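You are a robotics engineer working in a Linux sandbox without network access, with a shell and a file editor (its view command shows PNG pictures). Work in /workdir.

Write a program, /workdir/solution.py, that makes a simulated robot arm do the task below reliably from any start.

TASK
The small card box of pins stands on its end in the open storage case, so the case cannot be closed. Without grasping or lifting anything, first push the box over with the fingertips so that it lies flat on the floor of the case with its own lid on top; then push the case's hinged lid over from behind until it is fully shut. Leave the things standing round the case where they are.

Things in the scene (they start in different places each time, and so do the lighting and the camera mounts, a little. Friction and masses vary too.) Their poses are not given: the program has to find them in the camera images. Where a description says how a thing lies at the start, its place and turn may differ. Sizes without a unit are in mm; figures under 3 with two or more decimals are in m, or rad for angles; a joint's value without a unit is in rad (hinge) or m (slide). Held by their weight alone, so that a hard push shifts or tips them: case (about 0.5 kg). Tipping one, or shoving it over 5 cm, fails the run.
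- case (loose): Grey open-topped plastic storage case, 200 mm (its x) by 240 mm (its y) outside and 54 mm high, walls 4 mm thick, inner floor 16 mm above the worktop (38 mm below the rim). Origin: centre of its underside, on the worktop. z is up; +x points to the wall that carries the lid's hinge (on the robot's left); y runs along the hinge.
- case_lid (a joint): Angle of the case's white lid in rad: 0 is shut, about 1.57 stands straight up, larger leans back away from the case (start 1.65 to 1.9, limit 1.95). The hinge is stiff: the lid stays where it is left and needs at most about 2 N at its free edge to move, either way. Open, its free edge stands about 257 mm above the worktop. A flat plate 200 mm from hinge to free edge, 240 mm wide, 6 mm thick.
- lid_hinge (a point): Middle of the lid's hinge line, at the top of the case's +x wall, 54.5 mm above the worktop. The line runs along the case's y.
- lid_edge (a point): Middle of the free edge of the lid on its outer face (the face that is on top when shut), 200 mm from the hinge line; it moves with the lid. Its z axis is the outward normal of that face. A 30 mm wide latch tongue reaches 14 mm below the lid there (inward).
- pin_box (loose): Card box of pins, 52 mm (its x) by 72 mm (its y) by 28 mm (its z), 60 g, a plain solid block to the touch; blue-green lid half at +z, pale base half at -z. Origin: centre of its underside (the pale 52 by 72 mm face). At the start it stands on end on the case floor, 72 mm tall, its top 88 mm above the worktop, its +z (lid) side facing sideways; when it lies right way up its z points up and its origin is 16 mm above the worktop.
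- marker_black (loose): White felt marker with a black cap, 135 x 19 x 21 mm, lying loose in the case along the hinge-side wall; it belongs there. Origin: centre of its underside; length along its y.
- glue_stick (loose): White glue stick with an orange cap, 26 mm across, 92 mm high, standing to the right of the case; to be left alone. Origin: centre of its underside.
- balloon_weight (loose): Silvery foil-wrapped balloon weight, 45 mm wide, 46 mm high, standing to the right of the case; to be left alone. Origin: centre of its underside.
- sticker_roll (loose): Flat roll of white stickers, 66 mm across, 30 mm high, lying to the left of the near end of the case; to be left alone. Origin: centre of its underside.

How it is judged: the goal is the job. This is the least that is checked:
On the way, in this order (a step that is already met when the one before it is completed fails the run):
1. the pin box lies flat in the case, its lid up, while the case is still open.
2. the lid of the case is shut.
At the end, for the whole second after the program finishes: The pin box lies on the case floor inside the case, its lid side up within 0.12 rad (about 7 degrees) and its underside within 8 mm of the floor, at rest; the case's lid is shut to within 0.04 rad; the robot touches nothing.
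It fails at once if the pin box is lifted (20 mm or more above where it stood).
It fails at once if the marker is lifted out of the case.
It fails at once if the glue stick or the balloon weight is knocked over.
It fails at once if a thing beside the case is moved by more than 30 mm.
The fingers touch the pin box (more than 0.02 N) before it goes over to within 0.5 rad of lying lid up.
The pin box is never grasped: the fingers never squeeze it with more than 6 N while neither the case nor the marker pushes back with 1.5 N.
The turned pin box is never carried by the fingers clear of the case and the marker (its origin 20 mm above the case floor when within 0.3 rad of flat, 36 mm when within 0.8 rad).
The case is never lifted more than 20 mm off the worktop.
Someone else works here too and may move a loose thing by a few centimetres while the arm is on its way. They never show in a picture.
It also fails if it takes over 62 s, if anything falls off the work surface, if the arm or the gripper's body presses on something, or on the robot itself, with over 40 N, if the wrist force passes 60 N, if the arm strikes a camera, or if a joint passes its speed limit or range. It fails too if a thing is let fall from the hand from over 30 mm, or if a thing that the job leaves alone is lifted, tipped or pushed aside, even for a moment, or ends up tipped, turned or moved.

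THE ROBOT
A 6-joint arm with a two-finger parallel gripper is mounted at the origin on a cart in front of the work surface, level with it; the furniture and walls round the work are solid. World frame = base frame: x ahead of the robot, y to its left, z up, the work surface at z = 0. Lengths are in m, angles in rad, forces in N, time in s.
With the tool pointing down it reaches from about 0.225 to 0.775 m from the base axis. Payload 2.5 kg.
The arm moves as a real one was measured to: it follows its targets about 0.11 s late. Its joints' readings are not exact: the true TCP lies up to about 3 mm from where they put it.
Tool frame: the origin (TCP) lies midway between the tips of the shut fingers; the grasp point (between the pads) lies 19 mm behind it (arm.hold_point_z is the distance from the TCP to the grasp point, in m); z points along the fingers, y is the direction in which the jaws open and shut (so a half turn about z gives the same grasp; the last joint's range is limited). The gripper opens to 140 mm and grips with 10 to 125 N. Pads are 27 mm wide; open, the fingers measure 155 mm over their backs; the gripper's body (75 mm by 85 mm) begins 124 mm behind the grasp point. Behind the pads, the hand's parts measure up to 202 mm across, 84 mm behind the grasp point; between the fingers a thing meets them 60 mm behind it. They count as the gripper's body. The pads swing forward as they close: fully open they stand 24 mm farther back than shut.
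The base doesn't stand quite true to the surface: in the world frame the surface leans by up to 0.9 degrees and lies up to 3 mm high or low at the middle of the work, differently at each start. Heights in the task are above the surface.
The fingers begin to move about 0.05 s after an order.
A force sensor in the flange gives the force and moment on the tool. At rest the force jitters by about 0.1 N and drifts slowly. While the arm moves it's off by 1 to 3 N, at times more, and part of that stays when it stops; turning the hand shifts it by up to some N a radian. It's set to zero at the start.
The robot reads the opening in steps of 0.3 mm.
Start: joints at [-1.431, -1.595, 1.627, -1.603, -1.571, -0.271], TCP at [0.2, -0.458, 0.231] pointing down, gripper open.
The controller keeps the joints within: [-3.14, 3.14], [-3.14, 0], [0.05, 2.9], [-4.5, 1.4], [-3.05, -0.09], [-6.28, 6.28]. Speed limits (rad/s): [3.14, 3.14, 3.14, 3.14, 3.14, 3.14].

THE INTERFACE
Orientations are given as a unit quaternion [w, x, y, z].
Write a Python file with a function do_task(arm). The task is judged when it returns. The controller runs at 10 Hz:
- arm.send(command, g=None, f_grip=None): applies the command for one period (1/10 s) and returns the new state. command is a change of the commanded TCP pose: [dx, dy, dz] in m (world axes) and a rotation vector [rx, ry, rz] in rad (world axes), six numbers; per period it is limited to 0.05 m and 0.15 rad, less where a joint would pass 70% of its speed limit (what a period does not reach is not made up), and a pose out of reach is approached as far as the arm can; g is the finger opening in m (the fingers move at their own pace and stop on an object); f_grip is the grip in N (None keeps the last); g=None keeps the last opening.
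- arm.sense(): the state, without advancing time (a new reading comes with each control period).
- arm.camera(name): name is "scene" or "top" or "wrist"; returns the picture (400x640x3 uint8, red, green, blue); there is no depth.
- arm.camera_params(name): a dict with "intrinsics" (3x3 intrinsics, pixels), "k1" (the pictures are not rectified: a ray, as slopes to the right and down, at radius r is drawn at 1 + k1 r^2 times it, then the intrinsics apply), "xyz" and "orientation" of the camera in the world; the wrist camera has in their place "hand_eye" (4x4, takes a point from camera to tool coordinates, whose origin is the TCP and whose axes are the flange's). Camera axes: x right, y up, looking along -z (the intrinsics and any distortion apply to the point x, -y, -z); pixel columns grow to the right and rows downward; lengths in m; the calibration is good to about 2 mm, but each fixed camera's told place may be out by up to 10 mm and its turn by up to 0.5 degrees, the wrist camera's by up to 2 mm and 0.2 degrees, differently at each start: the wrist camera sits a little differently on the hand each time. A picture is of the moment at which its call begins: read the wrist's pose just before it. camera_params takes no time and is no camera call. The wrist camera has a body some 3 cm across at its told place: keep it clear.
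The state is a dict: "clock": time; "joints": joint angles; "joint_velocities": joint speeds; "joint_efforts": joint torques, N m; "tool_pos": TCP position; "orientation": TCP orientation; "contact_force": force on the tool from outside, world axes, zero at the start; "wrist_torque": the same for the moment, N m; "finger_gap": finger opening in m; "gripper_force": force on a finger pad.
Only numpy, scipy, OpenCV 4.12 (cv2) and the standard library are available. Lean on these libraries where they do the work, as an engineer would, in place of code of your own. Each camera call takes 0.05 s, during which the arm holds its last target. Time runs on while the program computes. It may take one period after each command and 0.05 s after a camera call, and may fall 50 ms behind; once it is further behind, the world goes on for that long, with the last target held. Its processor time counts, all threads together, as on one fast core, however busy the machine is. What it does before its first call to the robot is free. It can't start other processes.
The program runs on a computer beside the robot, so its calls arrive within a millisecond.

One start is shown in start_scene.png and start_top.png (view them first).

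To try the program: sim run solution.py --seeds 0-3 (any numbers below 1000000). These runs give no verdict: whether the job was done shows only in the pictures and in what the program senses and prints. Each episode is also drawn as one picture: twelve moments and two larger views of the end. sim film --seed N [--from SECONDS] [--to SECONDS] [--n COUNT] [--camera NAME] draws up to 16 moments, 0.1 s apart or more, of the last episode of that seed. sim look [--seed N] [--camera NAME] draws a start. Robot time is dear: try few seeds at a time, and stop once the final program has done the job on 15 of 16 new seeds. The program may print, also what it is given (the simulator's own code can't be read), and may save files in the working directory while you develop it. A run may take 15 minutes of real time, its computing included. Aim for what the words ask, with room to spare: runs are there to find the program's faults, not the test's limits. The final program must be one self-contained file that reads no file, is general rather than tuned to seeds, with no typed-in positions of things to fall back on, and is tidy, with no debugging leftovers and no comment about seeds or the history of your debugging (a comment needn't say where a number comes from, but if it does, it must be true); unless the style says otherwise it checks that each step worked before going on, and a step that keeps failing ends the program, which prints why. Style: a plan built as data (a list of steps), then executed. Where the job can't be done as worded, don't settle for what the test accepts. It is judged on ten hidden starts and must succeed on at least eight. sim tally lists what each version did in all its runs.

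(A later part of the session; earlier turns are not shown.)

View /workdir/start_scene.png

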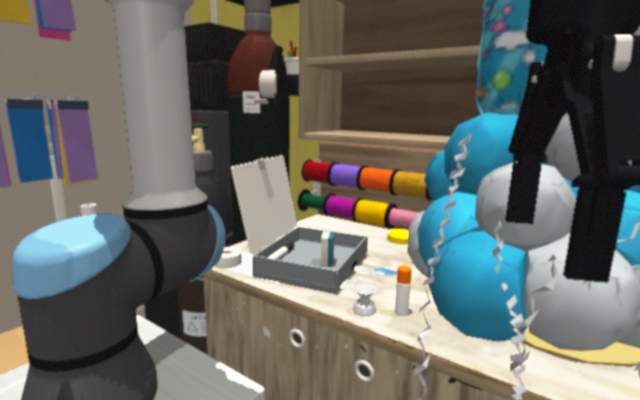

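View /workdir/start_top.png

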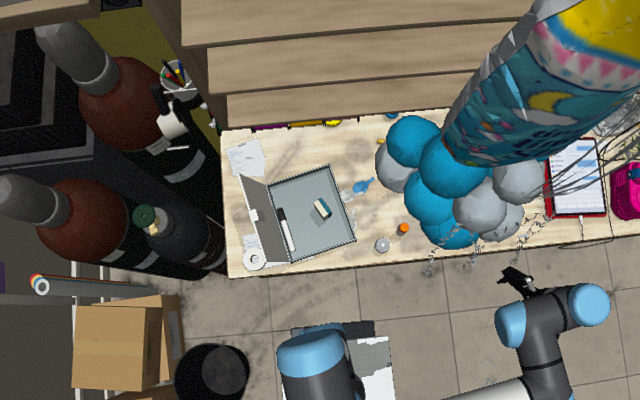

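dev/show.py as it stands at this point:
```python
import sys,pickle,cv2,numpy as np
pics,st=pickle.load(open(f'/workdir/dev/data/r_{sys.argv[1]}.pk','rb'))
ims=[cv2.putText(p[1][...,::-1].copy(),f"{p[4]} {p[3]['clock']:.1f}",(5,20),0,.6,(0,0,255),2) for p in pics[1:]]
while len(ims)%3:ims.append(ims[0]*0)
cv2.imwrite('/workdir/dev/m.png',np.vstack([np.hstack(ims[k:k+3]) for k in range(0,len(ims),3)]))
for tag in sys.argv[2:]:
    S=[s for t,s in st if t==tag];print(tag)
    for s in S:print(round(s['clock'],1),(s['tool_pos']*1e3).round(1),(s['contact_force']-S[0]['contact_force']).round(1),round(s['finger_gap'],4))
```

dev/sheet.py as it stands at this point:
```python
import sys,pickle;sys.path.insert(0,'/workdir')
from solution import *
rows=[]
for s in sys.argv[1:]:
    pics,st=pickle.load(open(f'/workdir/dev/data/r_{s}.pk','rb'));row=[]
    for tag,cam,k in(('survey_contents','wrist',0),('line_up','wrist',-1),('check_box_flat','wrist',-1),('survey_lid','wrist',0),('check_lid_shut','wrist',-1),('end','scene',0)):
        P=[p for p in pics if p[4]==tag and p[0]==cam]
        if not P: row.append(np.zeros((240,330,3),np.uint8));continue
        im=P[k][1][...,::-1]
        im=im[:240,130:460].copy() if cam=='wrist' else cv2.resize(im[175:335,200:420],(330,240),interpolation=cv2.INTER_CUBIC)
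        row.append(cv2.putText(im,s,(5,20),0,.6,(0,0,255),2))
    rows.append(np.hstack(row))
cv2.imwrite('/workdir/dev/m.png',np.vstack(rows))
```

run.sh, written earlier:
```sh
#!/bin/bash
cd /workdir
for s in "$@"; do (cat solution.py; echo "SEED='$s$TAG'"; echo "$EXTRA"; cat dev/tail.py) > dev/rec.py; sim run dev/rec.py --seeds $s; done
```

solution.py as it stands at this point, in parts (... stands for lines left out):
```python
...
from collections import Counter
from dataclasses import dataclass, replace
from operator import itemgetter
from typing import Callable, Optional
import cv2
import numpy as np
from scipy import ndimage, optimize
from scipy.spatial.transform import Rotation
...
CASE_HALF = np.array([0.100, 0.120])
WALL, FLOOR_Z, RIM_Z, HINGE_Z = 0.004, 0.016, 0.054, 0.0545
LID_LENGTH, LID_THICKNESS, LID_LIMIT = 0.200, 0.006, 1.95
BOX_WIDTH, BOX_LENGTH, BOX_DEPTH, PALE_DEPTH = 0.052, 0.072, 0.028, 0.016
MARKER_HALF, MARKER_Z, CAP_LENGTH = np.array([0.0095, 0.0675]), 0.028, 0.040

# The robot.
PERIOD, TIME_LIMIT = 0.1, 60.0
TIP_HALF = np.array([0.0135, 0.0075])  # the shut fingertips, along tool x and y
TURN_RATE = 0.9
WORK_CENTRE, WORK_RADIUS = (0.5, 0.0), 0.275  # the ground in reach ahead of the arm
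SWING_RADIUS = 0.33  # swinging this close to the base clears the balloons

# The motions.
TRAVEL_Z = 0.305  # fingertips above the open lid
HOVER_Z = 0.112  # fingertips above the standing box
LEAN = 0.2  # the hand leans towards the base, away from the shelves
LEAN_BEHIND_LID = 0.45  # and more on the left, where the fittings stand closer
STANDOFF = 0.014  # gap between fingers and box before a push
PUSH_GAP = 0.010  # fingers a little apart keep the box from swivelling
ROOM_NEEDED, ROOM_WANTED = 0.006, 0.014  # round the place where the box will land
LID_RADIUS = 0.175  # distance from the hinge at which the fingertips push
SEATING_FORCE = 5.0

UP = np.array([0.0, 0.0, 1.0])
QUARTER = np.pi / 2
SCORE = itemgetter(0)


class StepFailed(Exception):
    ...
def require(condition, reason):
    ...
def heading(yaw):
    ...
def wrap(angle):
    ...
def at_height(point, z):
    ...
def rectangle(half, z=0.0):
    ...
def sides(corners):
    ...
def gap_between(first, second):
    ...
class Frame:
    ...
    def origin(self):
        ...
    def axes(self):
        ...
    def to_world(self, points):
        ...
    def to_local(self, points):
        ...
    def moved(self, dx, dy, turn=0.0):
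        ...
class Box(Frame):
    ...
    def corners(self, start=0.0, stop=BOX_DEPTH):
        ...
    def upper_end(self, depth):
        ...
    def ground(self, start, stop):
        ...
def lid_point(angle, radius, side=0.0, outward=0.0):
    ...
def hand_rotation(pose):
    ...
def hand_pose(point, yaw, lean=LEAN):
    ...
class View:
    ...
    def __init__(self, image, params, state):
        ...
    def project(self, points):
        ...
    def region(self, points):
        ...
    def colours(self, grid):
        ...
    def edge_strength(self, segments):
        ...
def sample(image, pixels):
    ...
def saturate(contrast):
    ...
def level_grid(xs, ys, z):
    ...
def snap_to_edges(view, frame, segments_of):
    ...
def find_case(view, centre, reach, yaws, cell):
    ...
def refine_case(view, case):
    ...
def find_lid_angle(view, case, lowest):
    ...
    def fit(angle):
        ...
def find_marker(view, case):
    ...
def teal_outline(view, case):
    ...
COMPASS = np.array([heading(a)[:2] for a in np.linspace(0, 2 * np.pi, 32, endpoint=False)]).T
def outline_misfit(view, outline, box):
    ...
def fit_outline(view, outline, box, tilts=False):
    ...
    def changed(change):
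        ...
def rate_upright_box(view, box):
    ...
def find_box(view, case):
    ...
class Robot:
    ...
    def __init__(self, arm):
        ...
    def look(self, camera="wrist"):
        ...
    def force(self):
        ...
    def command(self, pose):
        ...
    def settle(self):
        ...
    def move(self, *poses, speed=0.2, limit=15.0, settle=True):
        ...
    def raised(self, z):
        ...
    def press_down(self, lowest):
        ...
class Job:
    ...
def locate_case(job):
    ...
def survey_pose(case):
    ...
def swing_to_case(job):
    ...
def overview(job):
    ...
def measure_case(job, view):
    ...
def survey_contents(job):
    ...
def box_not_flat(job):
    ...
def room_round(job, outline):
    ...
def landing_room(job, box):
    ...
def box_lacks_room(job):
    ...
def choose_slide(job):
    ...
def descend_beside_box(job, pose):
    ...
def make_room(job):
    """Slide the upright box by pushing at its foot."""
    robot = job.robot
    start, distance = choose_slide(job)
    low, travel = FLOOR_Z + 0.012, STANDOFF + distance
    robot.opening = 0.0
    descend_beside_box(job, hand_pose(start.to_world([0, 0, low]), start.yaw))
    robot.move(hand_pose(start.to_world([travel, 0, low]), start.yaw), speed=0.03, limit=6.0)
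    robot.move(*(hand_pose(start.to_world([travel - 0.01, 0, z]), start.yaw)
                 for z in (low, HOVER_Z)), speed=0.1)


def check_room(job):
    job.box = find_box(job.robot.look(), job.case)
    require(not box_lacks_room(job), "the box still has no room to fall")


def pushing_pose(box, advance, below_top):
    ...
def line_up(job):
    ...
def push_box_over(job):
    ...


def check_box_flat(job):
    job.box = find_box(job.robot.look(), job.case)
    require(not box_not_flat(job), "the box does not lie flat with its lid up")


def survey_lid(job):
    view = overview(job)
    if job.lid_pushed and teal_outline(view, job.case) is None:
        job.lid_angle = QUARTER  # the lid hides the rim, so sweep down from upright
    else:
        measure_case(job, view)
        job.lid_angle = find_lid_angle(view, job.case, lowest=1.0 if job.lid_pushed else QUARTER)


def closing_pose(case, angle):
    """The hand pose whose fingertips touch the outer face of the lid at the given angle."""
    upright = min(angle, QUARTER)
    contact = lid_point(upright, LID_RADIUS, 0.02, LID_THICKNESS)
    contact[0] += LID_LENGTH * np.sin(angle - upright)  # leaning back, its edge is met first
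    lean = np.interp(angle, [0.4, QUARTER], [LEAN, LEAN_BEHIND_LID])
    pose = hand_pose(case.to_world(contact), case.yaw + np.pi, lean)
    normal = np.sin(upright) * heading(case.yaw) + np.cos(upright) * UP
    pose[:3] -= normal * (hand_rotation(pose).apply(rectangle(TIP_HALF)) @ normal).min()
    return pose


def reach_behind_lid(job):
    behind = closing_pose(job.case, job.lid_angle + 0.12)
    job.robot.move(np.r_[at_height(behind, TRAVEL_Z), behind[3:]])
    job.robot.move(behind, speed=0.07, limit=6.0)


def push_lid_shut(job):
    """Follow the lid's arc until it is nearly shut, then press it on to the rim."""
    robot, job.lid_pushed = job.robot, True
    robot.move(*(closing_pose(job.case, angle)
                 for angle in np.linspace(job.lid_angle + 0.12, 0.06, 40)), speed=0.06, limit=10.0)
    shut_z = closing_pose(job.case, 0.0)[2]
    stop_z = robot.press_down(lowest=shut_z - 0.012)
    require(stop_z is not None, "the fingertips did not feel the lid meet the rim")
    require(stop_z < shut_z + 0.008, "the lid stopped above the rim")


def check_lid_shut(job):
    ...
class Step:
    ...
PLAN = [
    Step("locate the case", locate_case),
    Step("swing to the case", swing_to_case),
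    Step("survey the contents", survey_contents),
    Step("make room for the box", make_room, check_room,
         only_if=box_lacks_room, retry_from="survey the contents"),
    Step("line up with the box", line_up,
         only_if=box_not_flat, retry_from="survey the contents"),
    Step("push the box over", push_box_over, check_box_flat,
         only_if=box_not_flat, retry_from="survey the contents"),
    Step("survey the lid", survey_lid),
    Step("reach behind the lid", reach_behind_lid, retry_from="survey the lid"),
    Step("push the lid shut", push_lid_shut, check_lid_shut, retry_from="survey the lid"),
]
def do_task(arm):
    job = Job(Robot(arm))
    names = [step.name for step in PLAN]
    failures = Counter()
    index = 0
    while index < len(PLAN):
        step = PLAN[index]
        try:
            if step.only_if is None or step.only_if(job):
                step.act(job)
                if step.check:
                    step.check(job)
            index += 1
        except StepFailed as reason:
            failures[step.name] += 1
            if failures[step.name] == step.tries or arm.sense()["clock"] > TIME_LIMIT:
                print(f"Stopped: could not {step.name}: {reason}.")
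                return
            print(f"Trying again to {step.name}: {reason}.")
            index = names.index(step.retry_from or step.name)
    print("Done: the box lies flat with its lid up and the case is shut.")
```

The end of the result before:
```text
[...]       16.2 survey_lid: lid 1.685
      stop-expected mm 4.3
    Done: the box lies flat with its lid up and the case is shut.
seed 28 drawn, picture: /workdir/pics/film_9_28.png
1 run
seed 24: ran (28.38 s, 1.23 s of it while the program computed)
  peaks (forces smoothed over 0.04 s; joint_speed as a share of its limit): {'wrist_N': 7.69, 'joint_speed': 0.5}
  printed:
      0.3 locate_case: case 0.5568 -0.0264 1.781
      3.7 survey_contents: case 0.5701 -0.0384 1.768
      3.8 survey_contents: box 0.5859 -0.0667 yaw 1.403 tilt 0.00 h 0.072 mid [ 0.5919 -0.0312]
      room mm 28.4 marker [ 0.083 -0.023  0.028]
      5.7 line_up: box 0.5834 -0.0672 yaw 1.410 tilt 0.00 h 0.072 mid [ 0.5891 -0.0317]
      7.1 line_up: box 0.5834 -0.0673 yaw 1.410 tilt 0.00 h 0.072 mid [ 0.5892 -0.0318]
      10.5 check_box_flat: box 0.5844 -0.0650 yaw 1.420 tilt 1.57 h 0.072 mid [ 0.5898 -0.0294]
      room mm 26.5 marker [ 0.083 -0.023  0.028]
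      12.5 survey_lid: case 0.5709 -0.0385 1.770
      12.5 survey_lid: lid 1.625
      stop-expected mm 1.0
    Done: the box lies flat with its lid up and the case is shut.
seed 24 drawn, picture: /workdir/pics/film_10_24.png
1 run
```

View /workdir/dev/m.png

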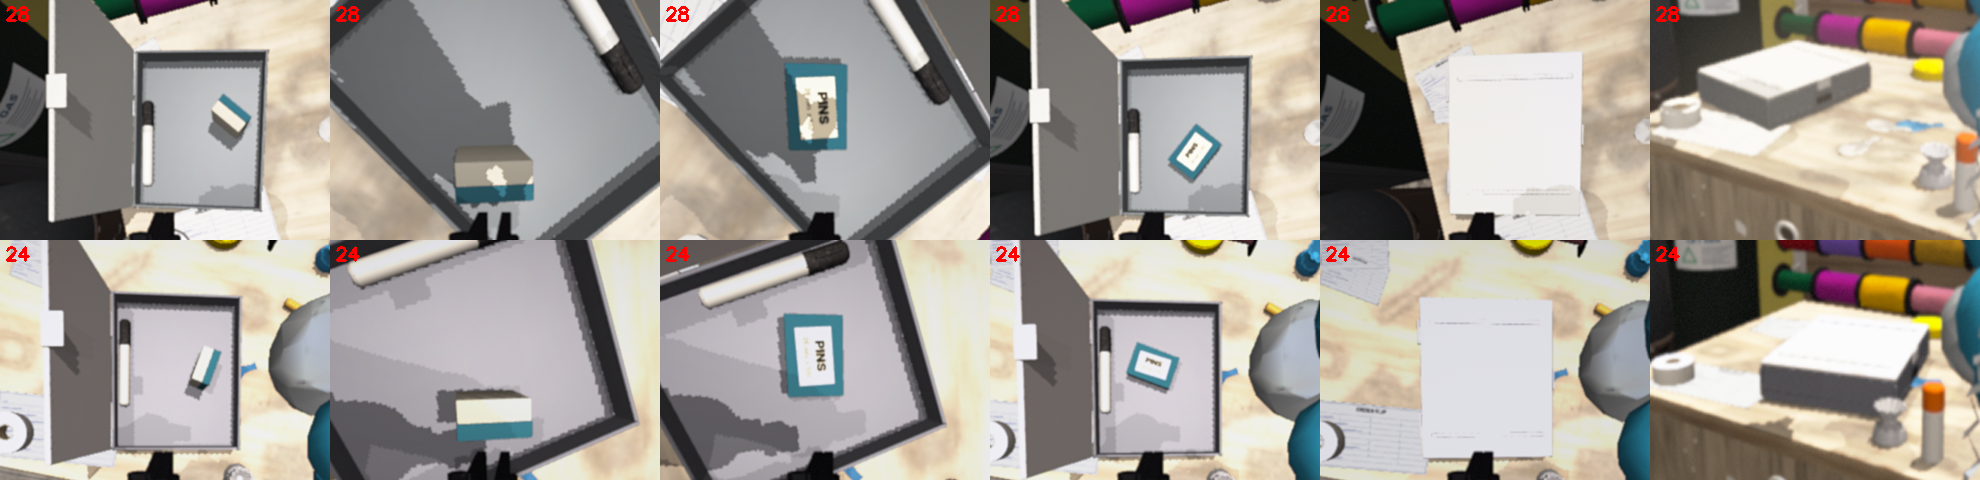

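```bash
cd /workdir; python3 - <<'E'
s=open('solution.py').read()
def rep(a,b):
    global s
    assert a in s,a
    s=s.replace(a,b)
a=s.index('    low, travel =');b=s.index('def check_room')
s=s[:a]+'''    low, travel = FLOOR_Z + 0.012, STANDOFF + distance
    beside, pushed, backed_off, above = (
        hand_pose(start.to_world([x, 0, z]), start.yaw, lean=0.0)
        for x, z in ((0, low), (travel, low), (travel - 0.01, low), (travel - 0.01, HOVER_Z)))
    descend_beside_box(job, beside)
    robot.move(pushed, speed=0.025, limit=6.0)
    robot.move(backed_off, above, speed=0.1)


'''+s[b:]
rep('''    job.robot.move(np.r_[at_height(behind, TRAVEL_Z), behind[3:]])
    job.robot.move(behind, speed=0.07, limit=6.0)
''','''    job.robot.move(np.r_[at_height(behind, TRAVEL_Z), behind[3:]])
    job.robot.look()
    job.robot.move(behind, speed=0.045, limit=6.0)
''')
rep('0.12, 0.06, 40)), speed=0.06, limit=10.0)','0.12, 0.08, 40)), speed=0.06, limit=10.0)')
rep('shut_z + 0.008','shut_z + 0.009')
rep('SEATING_FORCE = 5.0','SEATING_FORCE = 6.0')
open('solution.py','w').write(s)
E
TAG=f EXTRA="ROOM_NEEDED,ROOM_WANTED=0.035,0.043" dev/run.sh 8; dev/run.sh 20; python3 dev/show.py 8f
```

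View /workdir/dev/m.png

```text
seed 8: ran (40.35 s, 1.6 s of it while the program computed)
  peaks (forces smoothed over 0.04 s; joint_speed as a share of its limit): {'wrist_N': 9.75, 'joint_speed': 0.51}
  printed:
      0.4 locate_case: case 0.5153 0.0393 1.712
      3.9 survey_contents: case 0.5208 0.0541 1.703
      4.0 survey_contents: box 0.5307 0.0296 yaw 1.452 tilt 0.00 h 0.072 mid [0.535  0.0654]
      room mm 20.0 marker [ 0.08  -0.003  0.028]
      6.6 make_room: box 0.5324 0.0316 yaw 1.446 tilt 0.00 h 0.072 mid [0.5369 0.0673]
      8.8 make_room: box 0.5319 0.0311 yaw 1.462 tilt 0.00 h 0.072 mid [0.5358 0.0669]
      12.1 check_room: box 0.5294 0.0074 yaw 1.459 tilt 0.00 h 0.072 mid [0.5334 0.0432]
      room mm 42.1 marker [ 0.08  -0.003  0.028]
      16.2 line_up: box 0.5294 0.0040 yaw 1.442 tilt 0.00 h 0.072 mid [0.534  0.0397]
      17.5 line_up: box 0.5278 0.0042 yaw 1.449 tilt 0.00 h 0.072 mid [0.5322 0.04  ]
      20.8 check_box_flat: box 0.5378 0.0769 yaw -1.694 tilt 1.57 h 0.072 mid [0.5334 0.0412]
      room mm 40.1 marker [ 0.08  -0.003  0.028]
      22.9 survey_lid: case 0.5209 0.0546 1.708
      22.9 survey_lid: lid 1.673
      stop-expected mm 0.6
    Done: the box lies flat with its lid up and the case is shut.
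seed 8 drawn, picture: /workdir/pics/film_11_8.png
1 run
seed 20: ran (33.22 s, 1.23 s of it while the program computed)
  peaks (forces smoothed over 0.04 s; joint_speed as a share of its limit): {'wrist_N': 8.67, 'joint_speed': 0.53}
  printed:
      0.3 locate_case: case 0.4854 -0.0138 1.588
      3.6 survey_contents: case 0.4944 -0.0038 1.576
      3.7 survey_contents: box 0.5146 -0.0369 yaw 2.570 tilt 0.00 h 0.072 mid [ 0.4843 -0.0174]
      room mm 44.6 marker [ 0.082 -0.006  0.028]
      7.1 line_up: box 0.5171 -0.0366 yaw 2.548 tilt 0.00 h 0.072 mid [ 0.4873 -0.0164]
      8.5 line_up: box 0.5172 -0.0366 yaw 2.548 tilt 0.00 h 0.072 mid [ 0.4874 -0.0165]
      11.9 check_box_flat: box 0.5165 -0.0358 yaw 2.545 tilt 1.57 h 0.072 mid [ 0.4867 -0.0156]
      room mm 42.4 marker [ 0.082 -0.006  0.028]
      15.4 survey_lid: case 0.4943 -0.0041 1.581
      15.4 survey_lid: lid 1.835
      stop-expected mm 1.8
    Done: the box lies flat with its lid up and the case is shut.
seed 20 drawn, picture: /workdir/pics/film_12_20.png
1 run
```

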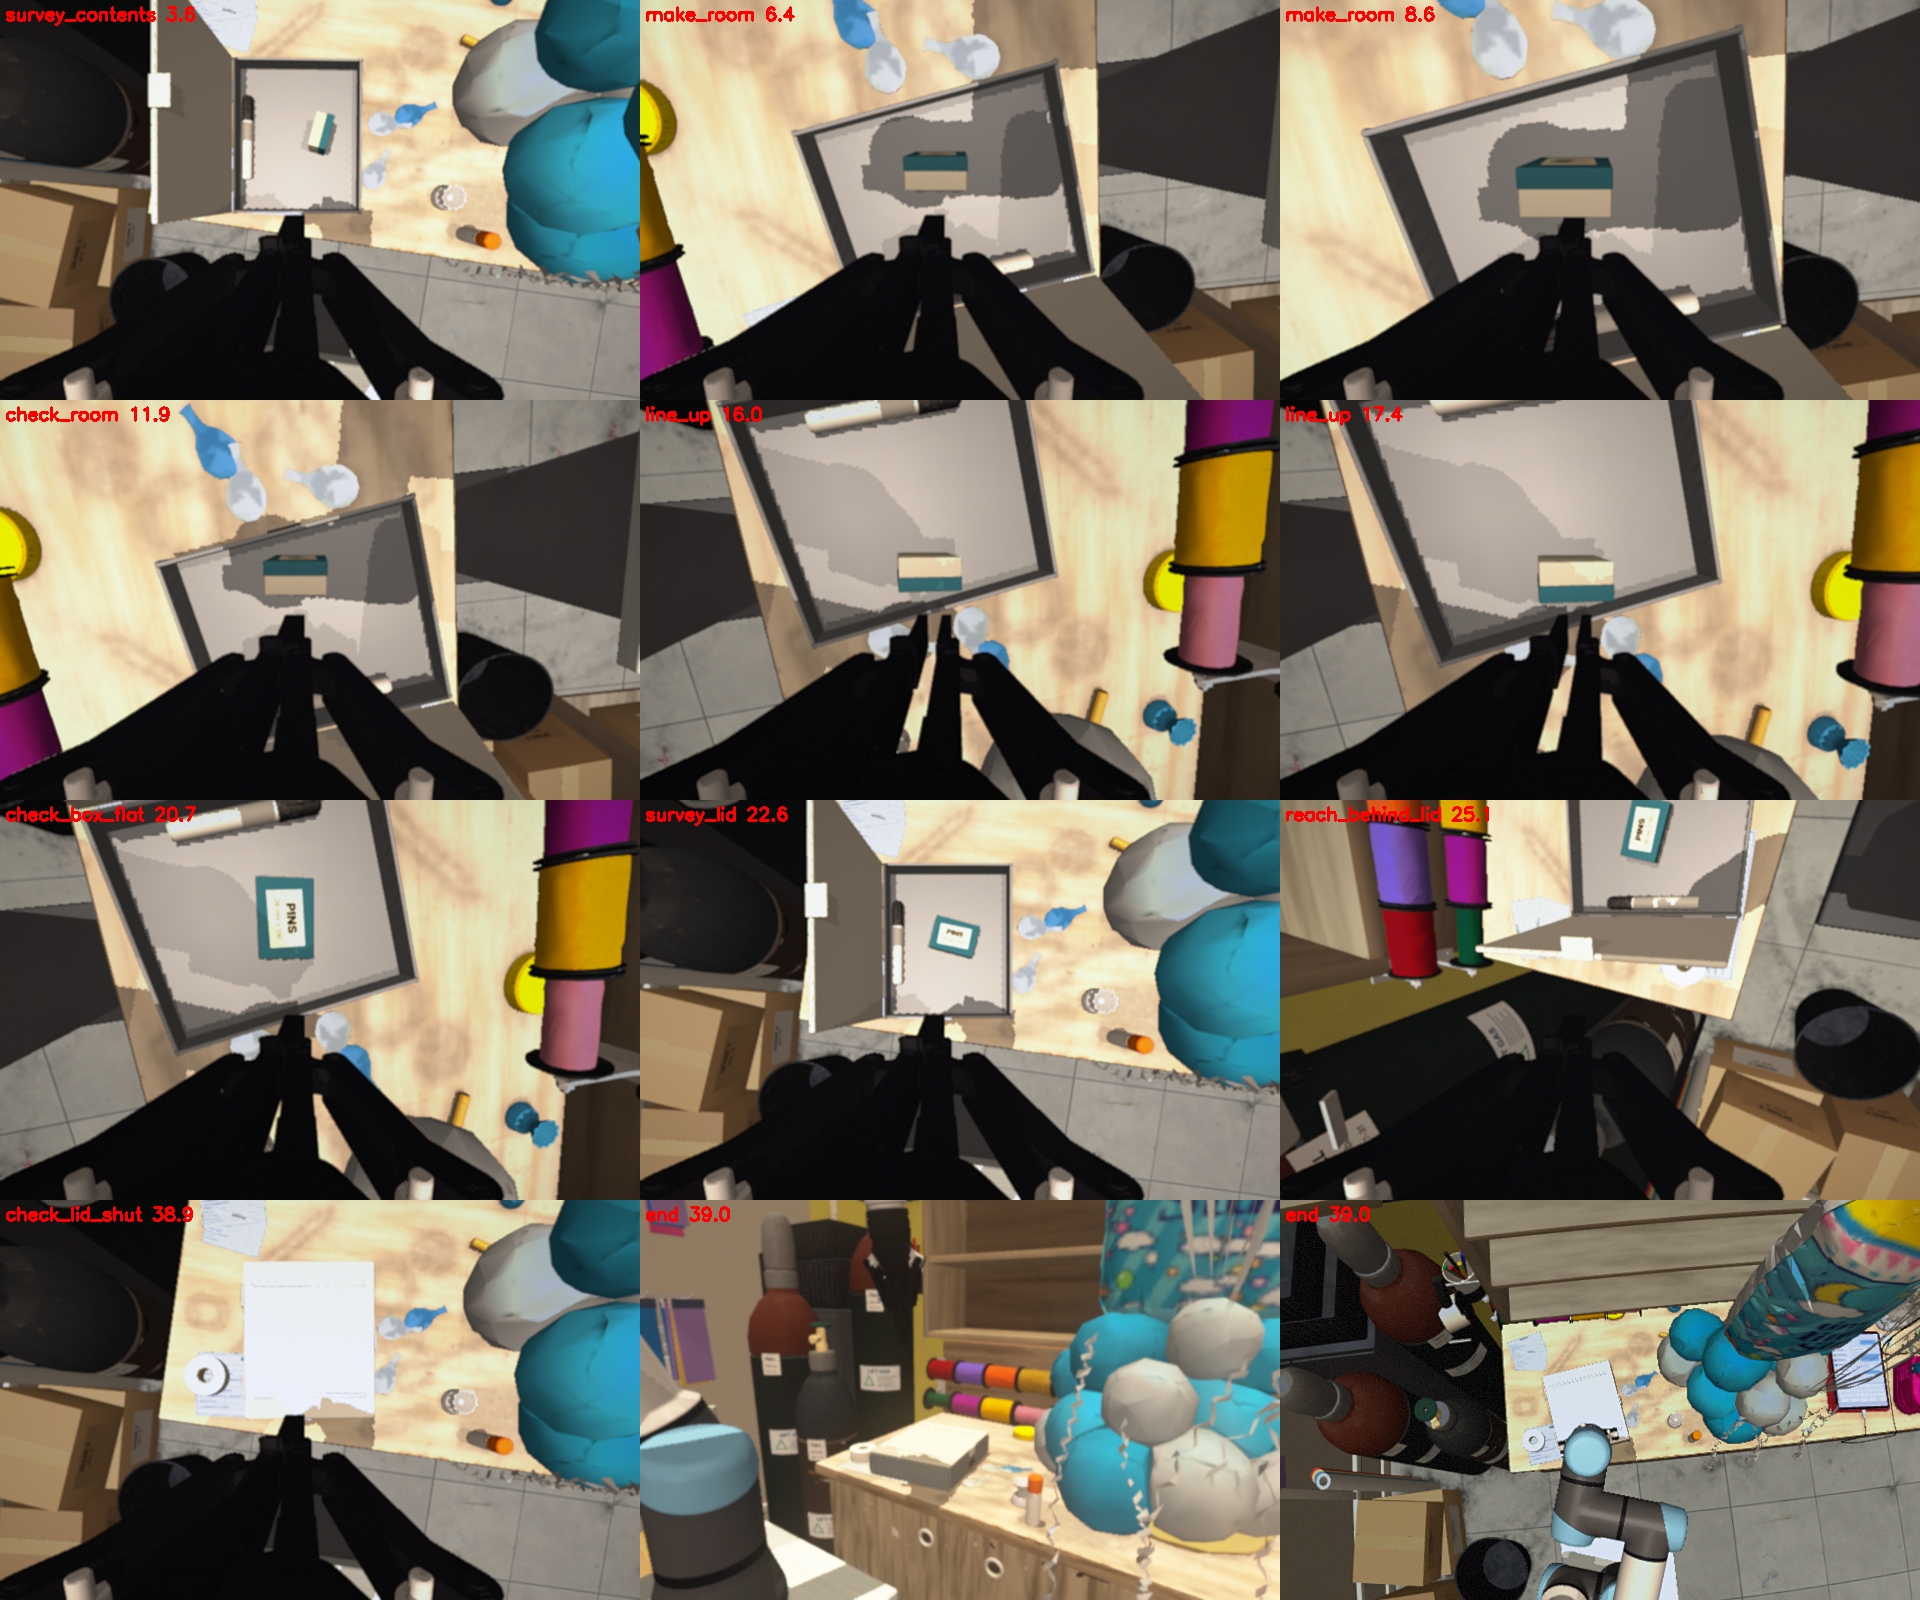

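```bash
cd /workdir; dev/run.sh 6 11 35 23 | grep -v -e line_up -e locate -e '1 run' -e drawn
cat > dev/t4.py <<'E'
import sys;sys.path.insert(0,'/workdir')
from solution import *
import pickle
for s in sys.argv[1:]:
    pics,_=pickle.load(open(f'/workdir/dev/data/r_{s}.pk','rb'));V={p[4]:View(*p[1:4]) for p in pics}
    c=find_case(V['locate_case'],WORK_CENTRE,WORK_RADIUS,QUARTER+np.arange(-.6,.61,.04),.004);lt=find_lid_angle(V['locate_case'],c,QUARTER)
    v=V['survey_lid'];c=find_case(v,c.origin,.09,c.yaw+np.arange(-.3,.31,.025),.002);w=V['reach_behind_lid']
    la=find_lid_angle(v,c,QUARTER)
    print(s,round(lt,2),round(la,2),[round(float(find_lid_angle(w,c.moved(*-d*heading(c.yaw)[:2]),QUARTER)-la),2) for d in (0,.02,.035,-.03)],(c.to_local(find_marker(w,c).mean(0))-c.to_local(find_marker(v,c).mean(0))).round(3))
E
python3 dev/t4.py 8f 20 6 11 35 23;python3 dev/sheet.py 20 6 11 35 23
```

View /workdir/dev/m.png

```text
seed 6: ran (30.67 s, 1.27 s of it while the program computed)
  peaks (forces smoothed over 0.04 s; joint_speed as a share of its limit): {'wrist_N': 7.44, 'joint_speed': 0.5}
  printed:
      4.2 survey_contents: case 0.5778 0.0690 1.503
      4.3 survey_contents: box 0.5686 0.0499 yaw 1.170 tilt 0.00 h 0.072 mid [0.5826 0.0831]
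      room mm 19.6 marker [ 0.086 -0.024  0.028]
      11.0 check_box_flat: box 0.5986 0.1144 yaw -1.992 tilt 1.57 h 0.072 mid [0.5839 0.0816]
      room mm 37.7 marker [ 0.086 -0.024  0.028]
      13.0 survey_lid: case 0.5775 0.0691 1.506
      13.0 survey_lid: lid 1.859
      stop-expected mm 3.3
    Done: the box lies flat with its lid up and the case is shut.
seed 11: ran (30.39 s, 1.29 s of it while the program computed)
  peaks (forces smoothed over 0.04 s; joint_speed as a share of its limit): {'wrist_N': 10.72, 'joint_speed': 0.49}
  printed:
      3.9 survey_contents: case 0.5307 0.0085 1.326
      4.0 survey_contents: box 0.5015 -0.0207 yaw 0.578 tilt 0.00 h 0.072 mid [ 0.5317 -0.0011]
      room mm 39.4 marker [0.084 0.006 0.028]
      10.5 check_box_flat: box 0.5632 0.0160 yaw -2.555 tilt 1.57 h 0.072 mid [ 0.5332 -0.004 ]
      room mm 40.4 marker [0.084 0.006 0.028]
      12.2 survey_lid: case 0.5303 0.0088 1.329
      12.2 survey_lid: lid 1.739
      stop-expected mm -1.9
    Done: the box lies flat with its lid up and the case is shut.
seed 35: ran (32.95 s, 1.25 s of it while the program computed)
  peaks (forces smoothed over 0.04 s; joint_speed as a share of its limit): {'wrist_N': 10.48, 'joint_speed': 0.52}
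  printed:
      3.7 survey_contents: case 0.5683 -0.0299 1.785
      3.9 survey_contents: box 0.6007 -0.0606 yaw 2.602 tilt 0.00 h 0.072 mid [ 0.5698 -0.0421]
      room mm 45.6 marker [0.087 0.023 0.028]
      11.8 check_box_flat: box 0.6031 -0.0594 yaw 2.602 tilt 1.57 h 0.072 mid [ 0.5722 -0.0409]
      room mm 44.8 marker [0.087 0.023 0.028]
      15.2 survey_lid: case 0.5683 -0.0262 1.784
      15.2 survey_lid: lid 1.847
      stop-expected mm 0.8
    Done: the box lies flat with its lid up and the case is shut.
seed 23: ran (30.08 s, 1.28 s of it while the program computed)
  peaks (forces smoothed over 0.04 s; joint_speed as a share of its limit): {'wrist_N': 9.89, 'joint_speed': 0.52}
  printed:
      3.9 survey_contents: case 0.5213 0.0082 1.370
      4.0 survey_contents: box 0.4968 -0.0138 yaw 0.792 tilt 0.00 h 0.072 mid [0.5221 0.0118]
      room mm 26.4 marker [ 0.084 -0.002  0.028]
      10.5 check_box_flat: box 0.4998 -0.0146 yaw 0.802 tilt 1.57 h 0.072 mid [0.5248 0.0113]
      room mm 26.4 marker [ 0.084 -0.002  0.028]
      12.3 survey_lid: case 0.5195 0.0092 1.372
      12.3 survey_lid: lid 1.907
      stop-expected mm 3.9
    Done: the box lies flat with its lid up and the case is shut.
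8f 1.67 1.67 [-0.02, 0.08, 0.16, 0.15] [-0.019 -0.004  0.   ]
20 1.85 1.83 [0.02, -0.21, -0.13, 0.07] [0.002 0.    0.   ]
6 1.84 1.86 [0.0, 0.09, -0.1, -0.17] [ 0.001 -0.001  0.   ]
11 1.73 1.74 [0.03, 0.14, 0.23, -0.13] [0.006 0.002 0.   ]
35 1.84 1.85 [0.01, 0.12, -0.26, -0.14] [ 0.003 -0.001  0.   ]
23 1.86 1.91 [-0.34, -0.3, -0.22, -0.17] [ 0.002 -0.001  0.   ]
```

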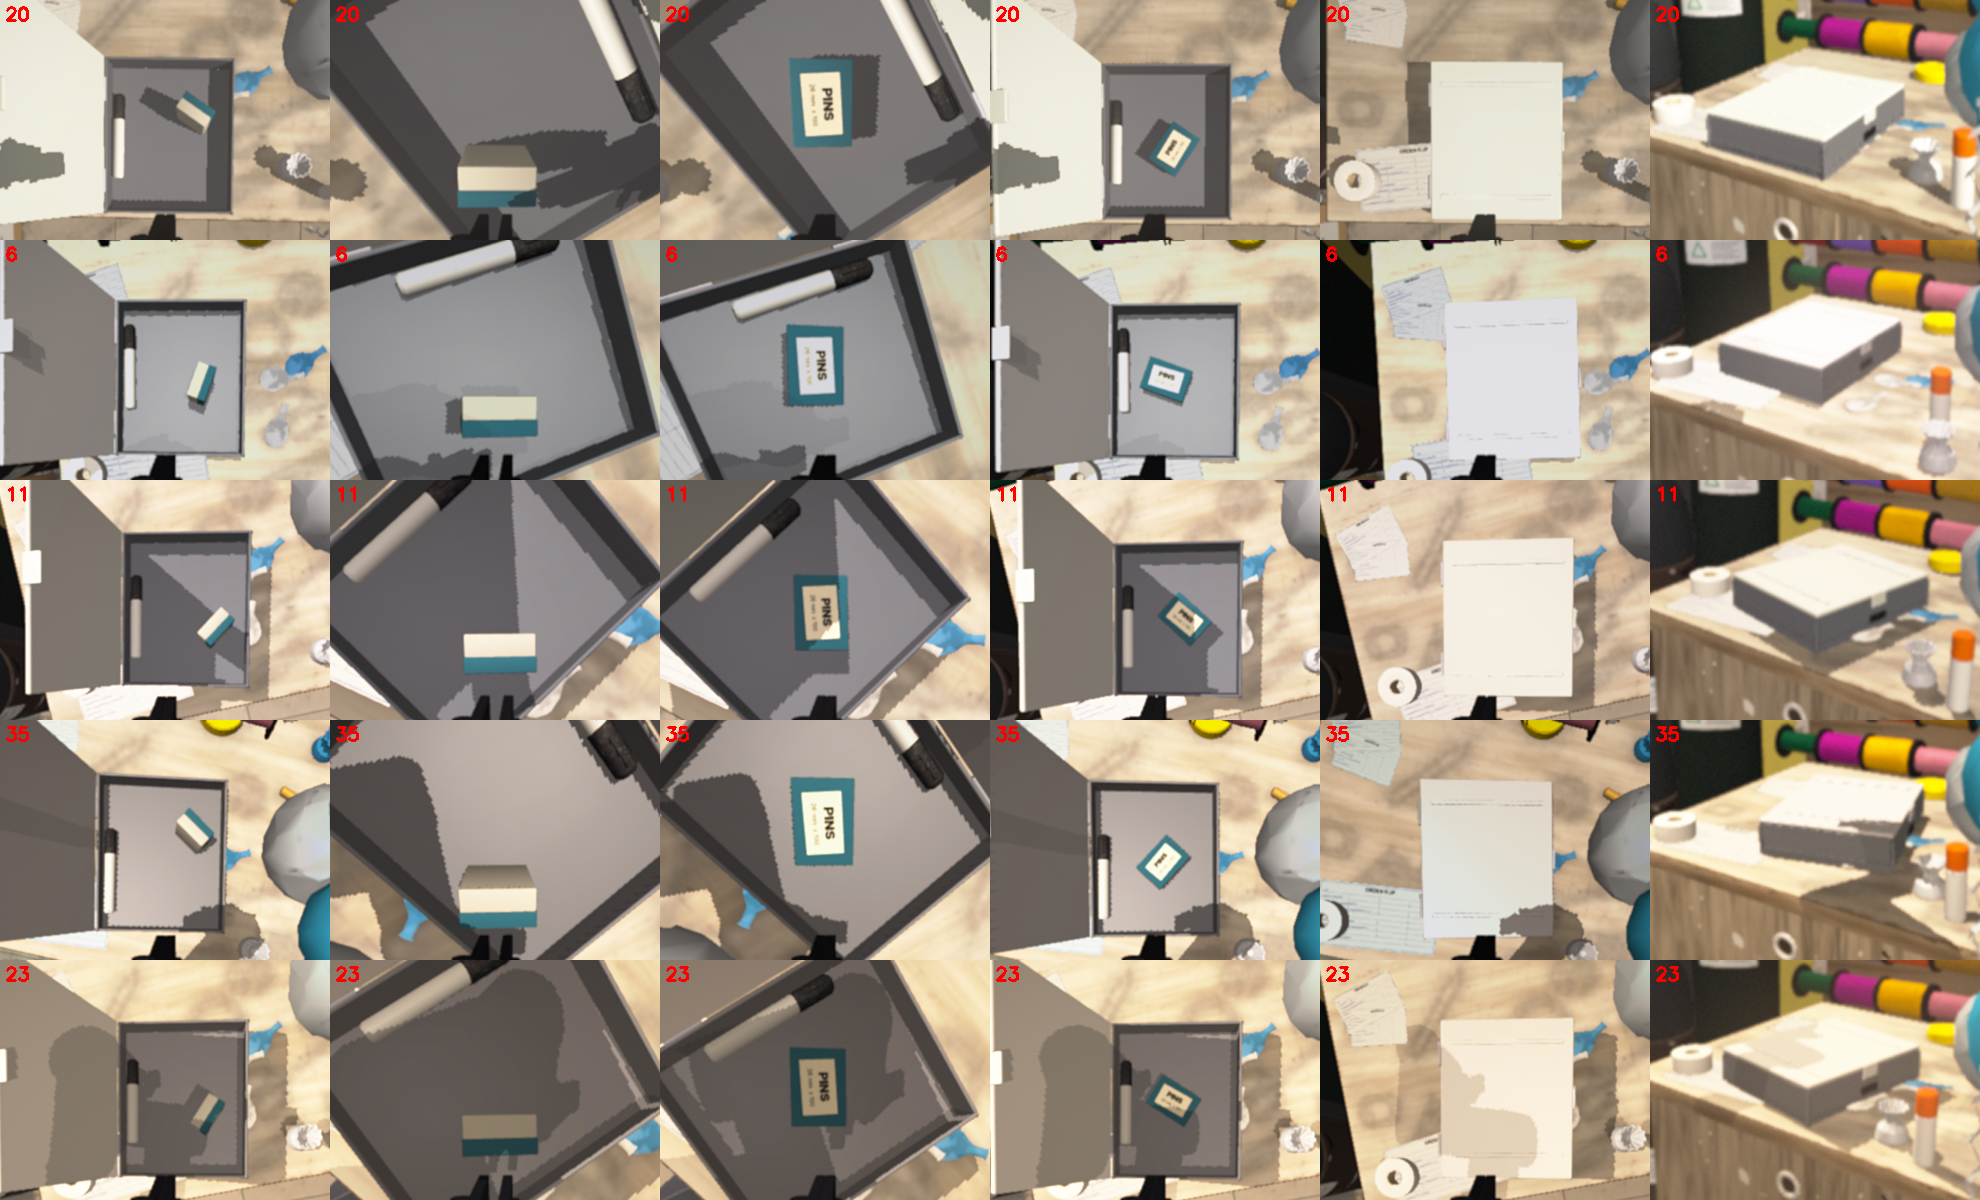

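```bash
cd /workdir; python3 - <<'E'
s=open('solution.py').read()
def rep(a,b):
    global s
    assert a in s,a
    s=s.replace(a,b)
rep('''def reach_behind_lid''','''def case_has_moved(job, view):
    """Seen from behind, either the lid or the marker can mislead, so both must say so."""
    if abs(find_lid_angle(view, job.case, lowest=QUARTER) - job.lid_angle) < 0.06:
        return False
    return np.linalg.norm((find_marker(view, job.case) - job.marker).mean(0)) > 0.010


def reach_behind_lid''')
rep('''    job.robot.look()
    job.robot.move(behind''','''    if not job.lid_pushed:
        require(not case_has_moved(job, job.robot.look()), "the case has been moved")
    job.robot.move(behind''')
a=s.index('def survey_lid');b=s.index('def closing_pose')
s=s[:a]+'''def survey_lid(job):
    view = overview(job)
    if job.lid_pushed and teal_outline(view, job.case) is None:
        job.lid_angle = QUARTER  # the lid hides the rim, so sweep down from upright
        return
    measure_case(job, view)
    job.lid_angle = find_lid_angle(view, job.case, lowest=1.0 if job.lid_pushed else QUARTER)
    if not job.lid_pushed:
        job.marker = find_marker(view, job.case)


'''+s[b:]
rep('PERIOD, TIME_LIMIT = 0.1, 60.0','PERIOD = 0.1')
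rep('SEATING_FORCE = 6.0\n','SEATING_FORCE = 6.0\nLAST_RETRY = 46.0  # seconds; a later retry could not finish in time\n')
rep('> TIME_LIMIT','> LAST_RETRY')
open('solution.py','w').write(s)
E
cat >> dev/t4.py <<'E'
    o=[]
    for d in (0,.015,.02,.035,-.03):
        sh=-d*heading(c.yaw);j=Job(None,c.moved(*sh[:2]),None,find_marker(v,c)+sh,la)
        try:o.append(bool(case_has_moved(j,w)))
        except StepFailed:o.append('fail')
    print('   moved?',o)
E
python3 dev/t4.py 8f 20 6 11 35 23 | grep moved
read -r -d '' INJ <<'E'
def _once(i,fault):
    f=PLAN[i].act;n=[]
    def g(job):
        f(job)
        if not n: n.append(1);fault(job)
    g.__name__=f.__name__;PLAN[i]=replace(PLAN[i],act=g)
def _b(job): job.box=job.box.moved(0.02,-0.02)
def _c(job): job.case=job.case.moved(0,-0.03);job.marker=job.marker+[0,-0.03,0]
def _d(job):
    job.lid_pushed=True;job.robot.move(*(closing_pose(job.case,a) for a in np.linspace(job.lid_angle+.12,0.9,20)),speed=.06);raise StepFailed('injected')
E
TAG=i EXTRA="$INJ
_once(2,_b);_once(6,_c)" dev/run.sh 13; TAG=i EXTRA="$INJ
_once(7,_d)" dev/run.sh 3;python3 dev/sheet.py 13i 3i
```

View /workdir/dev/m.png

```text
   moved? [False, False, False, True, True]
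   moved? [False, True, 'fail', 'fail', True]
   moved? [False, False, False, 'fail', True]
   moved? [False, 'fail', 'fail', 'fail', True]
   moved? [False, True, False, False, True]
   moved? [False, False, False, 'fail', True]
seed 13: ran (39.01 s, 2.31 s of it while the program computed)
  peaks (forces smoothed over 0.04 s; joint_speed as a share of its limit): {'wrist_N': 12.12, 'joint_speed': 0.55}
  printed:
      0.3 locate_case: case 0.5154 0.0247 1.446
      3.8 survey_contents: case 0.5135 0.0197 1.442
      3.9 survey_contents: box 0.4867 -0.0154 yaw 0.463 tilt 0.00 h 0.072 mid [0.519  0.0007]
      room mm 29.0 marker [0.086 0.026 0.028]
      5.7 line_up: box 0.4873 -0.0156 yaw 0.459 tilt 0.00 h 0.072 mid [5.196e-01 4.000e-04]
    Trying again to line up with the box: the box is 28 mm from where it was.
      7.5 survey_contents: case 0.5135 0.0193 1.442
      7.6 survey_contents: box 0.4867 -0.0155 yaw 0.461 tilt 0.00 h 0.072 mid [5.19e-01 5.00e-04]
      room mm 46.4 marker [0.086 0.026 0.028]
      9.2 line_up: box 0.4873 -0.0162 yaw 0.445 tilt 0.00 h 0.072 mid [ 0.5198 -0.0007]
      10.6 line_up: box 0.4872 -0.0163 yaw 0.458 tilt 0.00 h 0.072 mid [ 5.195e-01 -3.000e-04]
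      14.1 check_box_flat: box 0.5523 0.0151 yaw -2.696 tilt 1.57 h 0.072 mid [ 5.198e-01 -4.000e-04]
      room mm 35.9 marker [0.086 0.026 0.028]
      15.8 survey_lid: case 0.5135 0.0189 1.445
      15.8 survey_lid: lid 1.853
      18.1 reach_behind_lid: lid 1.571
    Trying again to reach behind the lid: the marker is not to be seen.
      20.7 survey_lid: case 0.5165 0.0209 1.409
      20.7 survey_lid: lid 1.871
      23.1 reach_behind_lid: lid 1.859
      stop-expected mm 1.2
    Done: the box lies flat with its lid up and the case is shut.
seed 13 drawn, picture: /workdir/pics/film_17_13.png
1 run
seed 3: ran (40.25 s, 1.4 s of it while the program computed)
  peaks (forces smoothed over 0.04 s; joint_speed as a share of its limit): {'wrist_N': 10.65, 'joint_speed': 0.54}
  printed:
      0.4 locate_case: case 0.5726 -0.0375 1.613
      3.9 survey_contents: case 0.5798 -0.0294 1.600
      4.0 survey_contents: box 0.5837 -0.0664 yaw 0.925 tilt 0.00 h 0.072 mid [ 0.6053 -0.0376]
      room mm 41.1 marker [ 0.086 -0.026  0.028]
      5.7 line_up: box 0.5835 -0.0673 yaw 0.919 tilt 0.00 h 0.072 mid [ 0.6053 -0.0387]
      7.1 line_up: box 0.5837 -0.0674 yaw 0.921 tilt 0.00 h 0.072 mid [ 0.6055 -0.0388]
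      10.5 check_box_flat: box 0.6296 -0.0088 yaw -2.222 tilt 1.57 h 0.072 mid [ 0.6078 -0.0375]
      room mm 42.8 marker [ 0.086 -0.026  0.028]
      12.3 survey_lid: case 0.5808 -0.0269 1.632
      12.3 survey_lid: lid 1.865
      14.6 reach_behind_lid: lid 1.865
    Trying again to reach behind the lid: injected.
      stop-expected mm -1.3
    Done: the box lies flat with its lid up and the case is shut.
seed 3 drawn, picture: /workdir/pics/film_18_3.png
1 run
```

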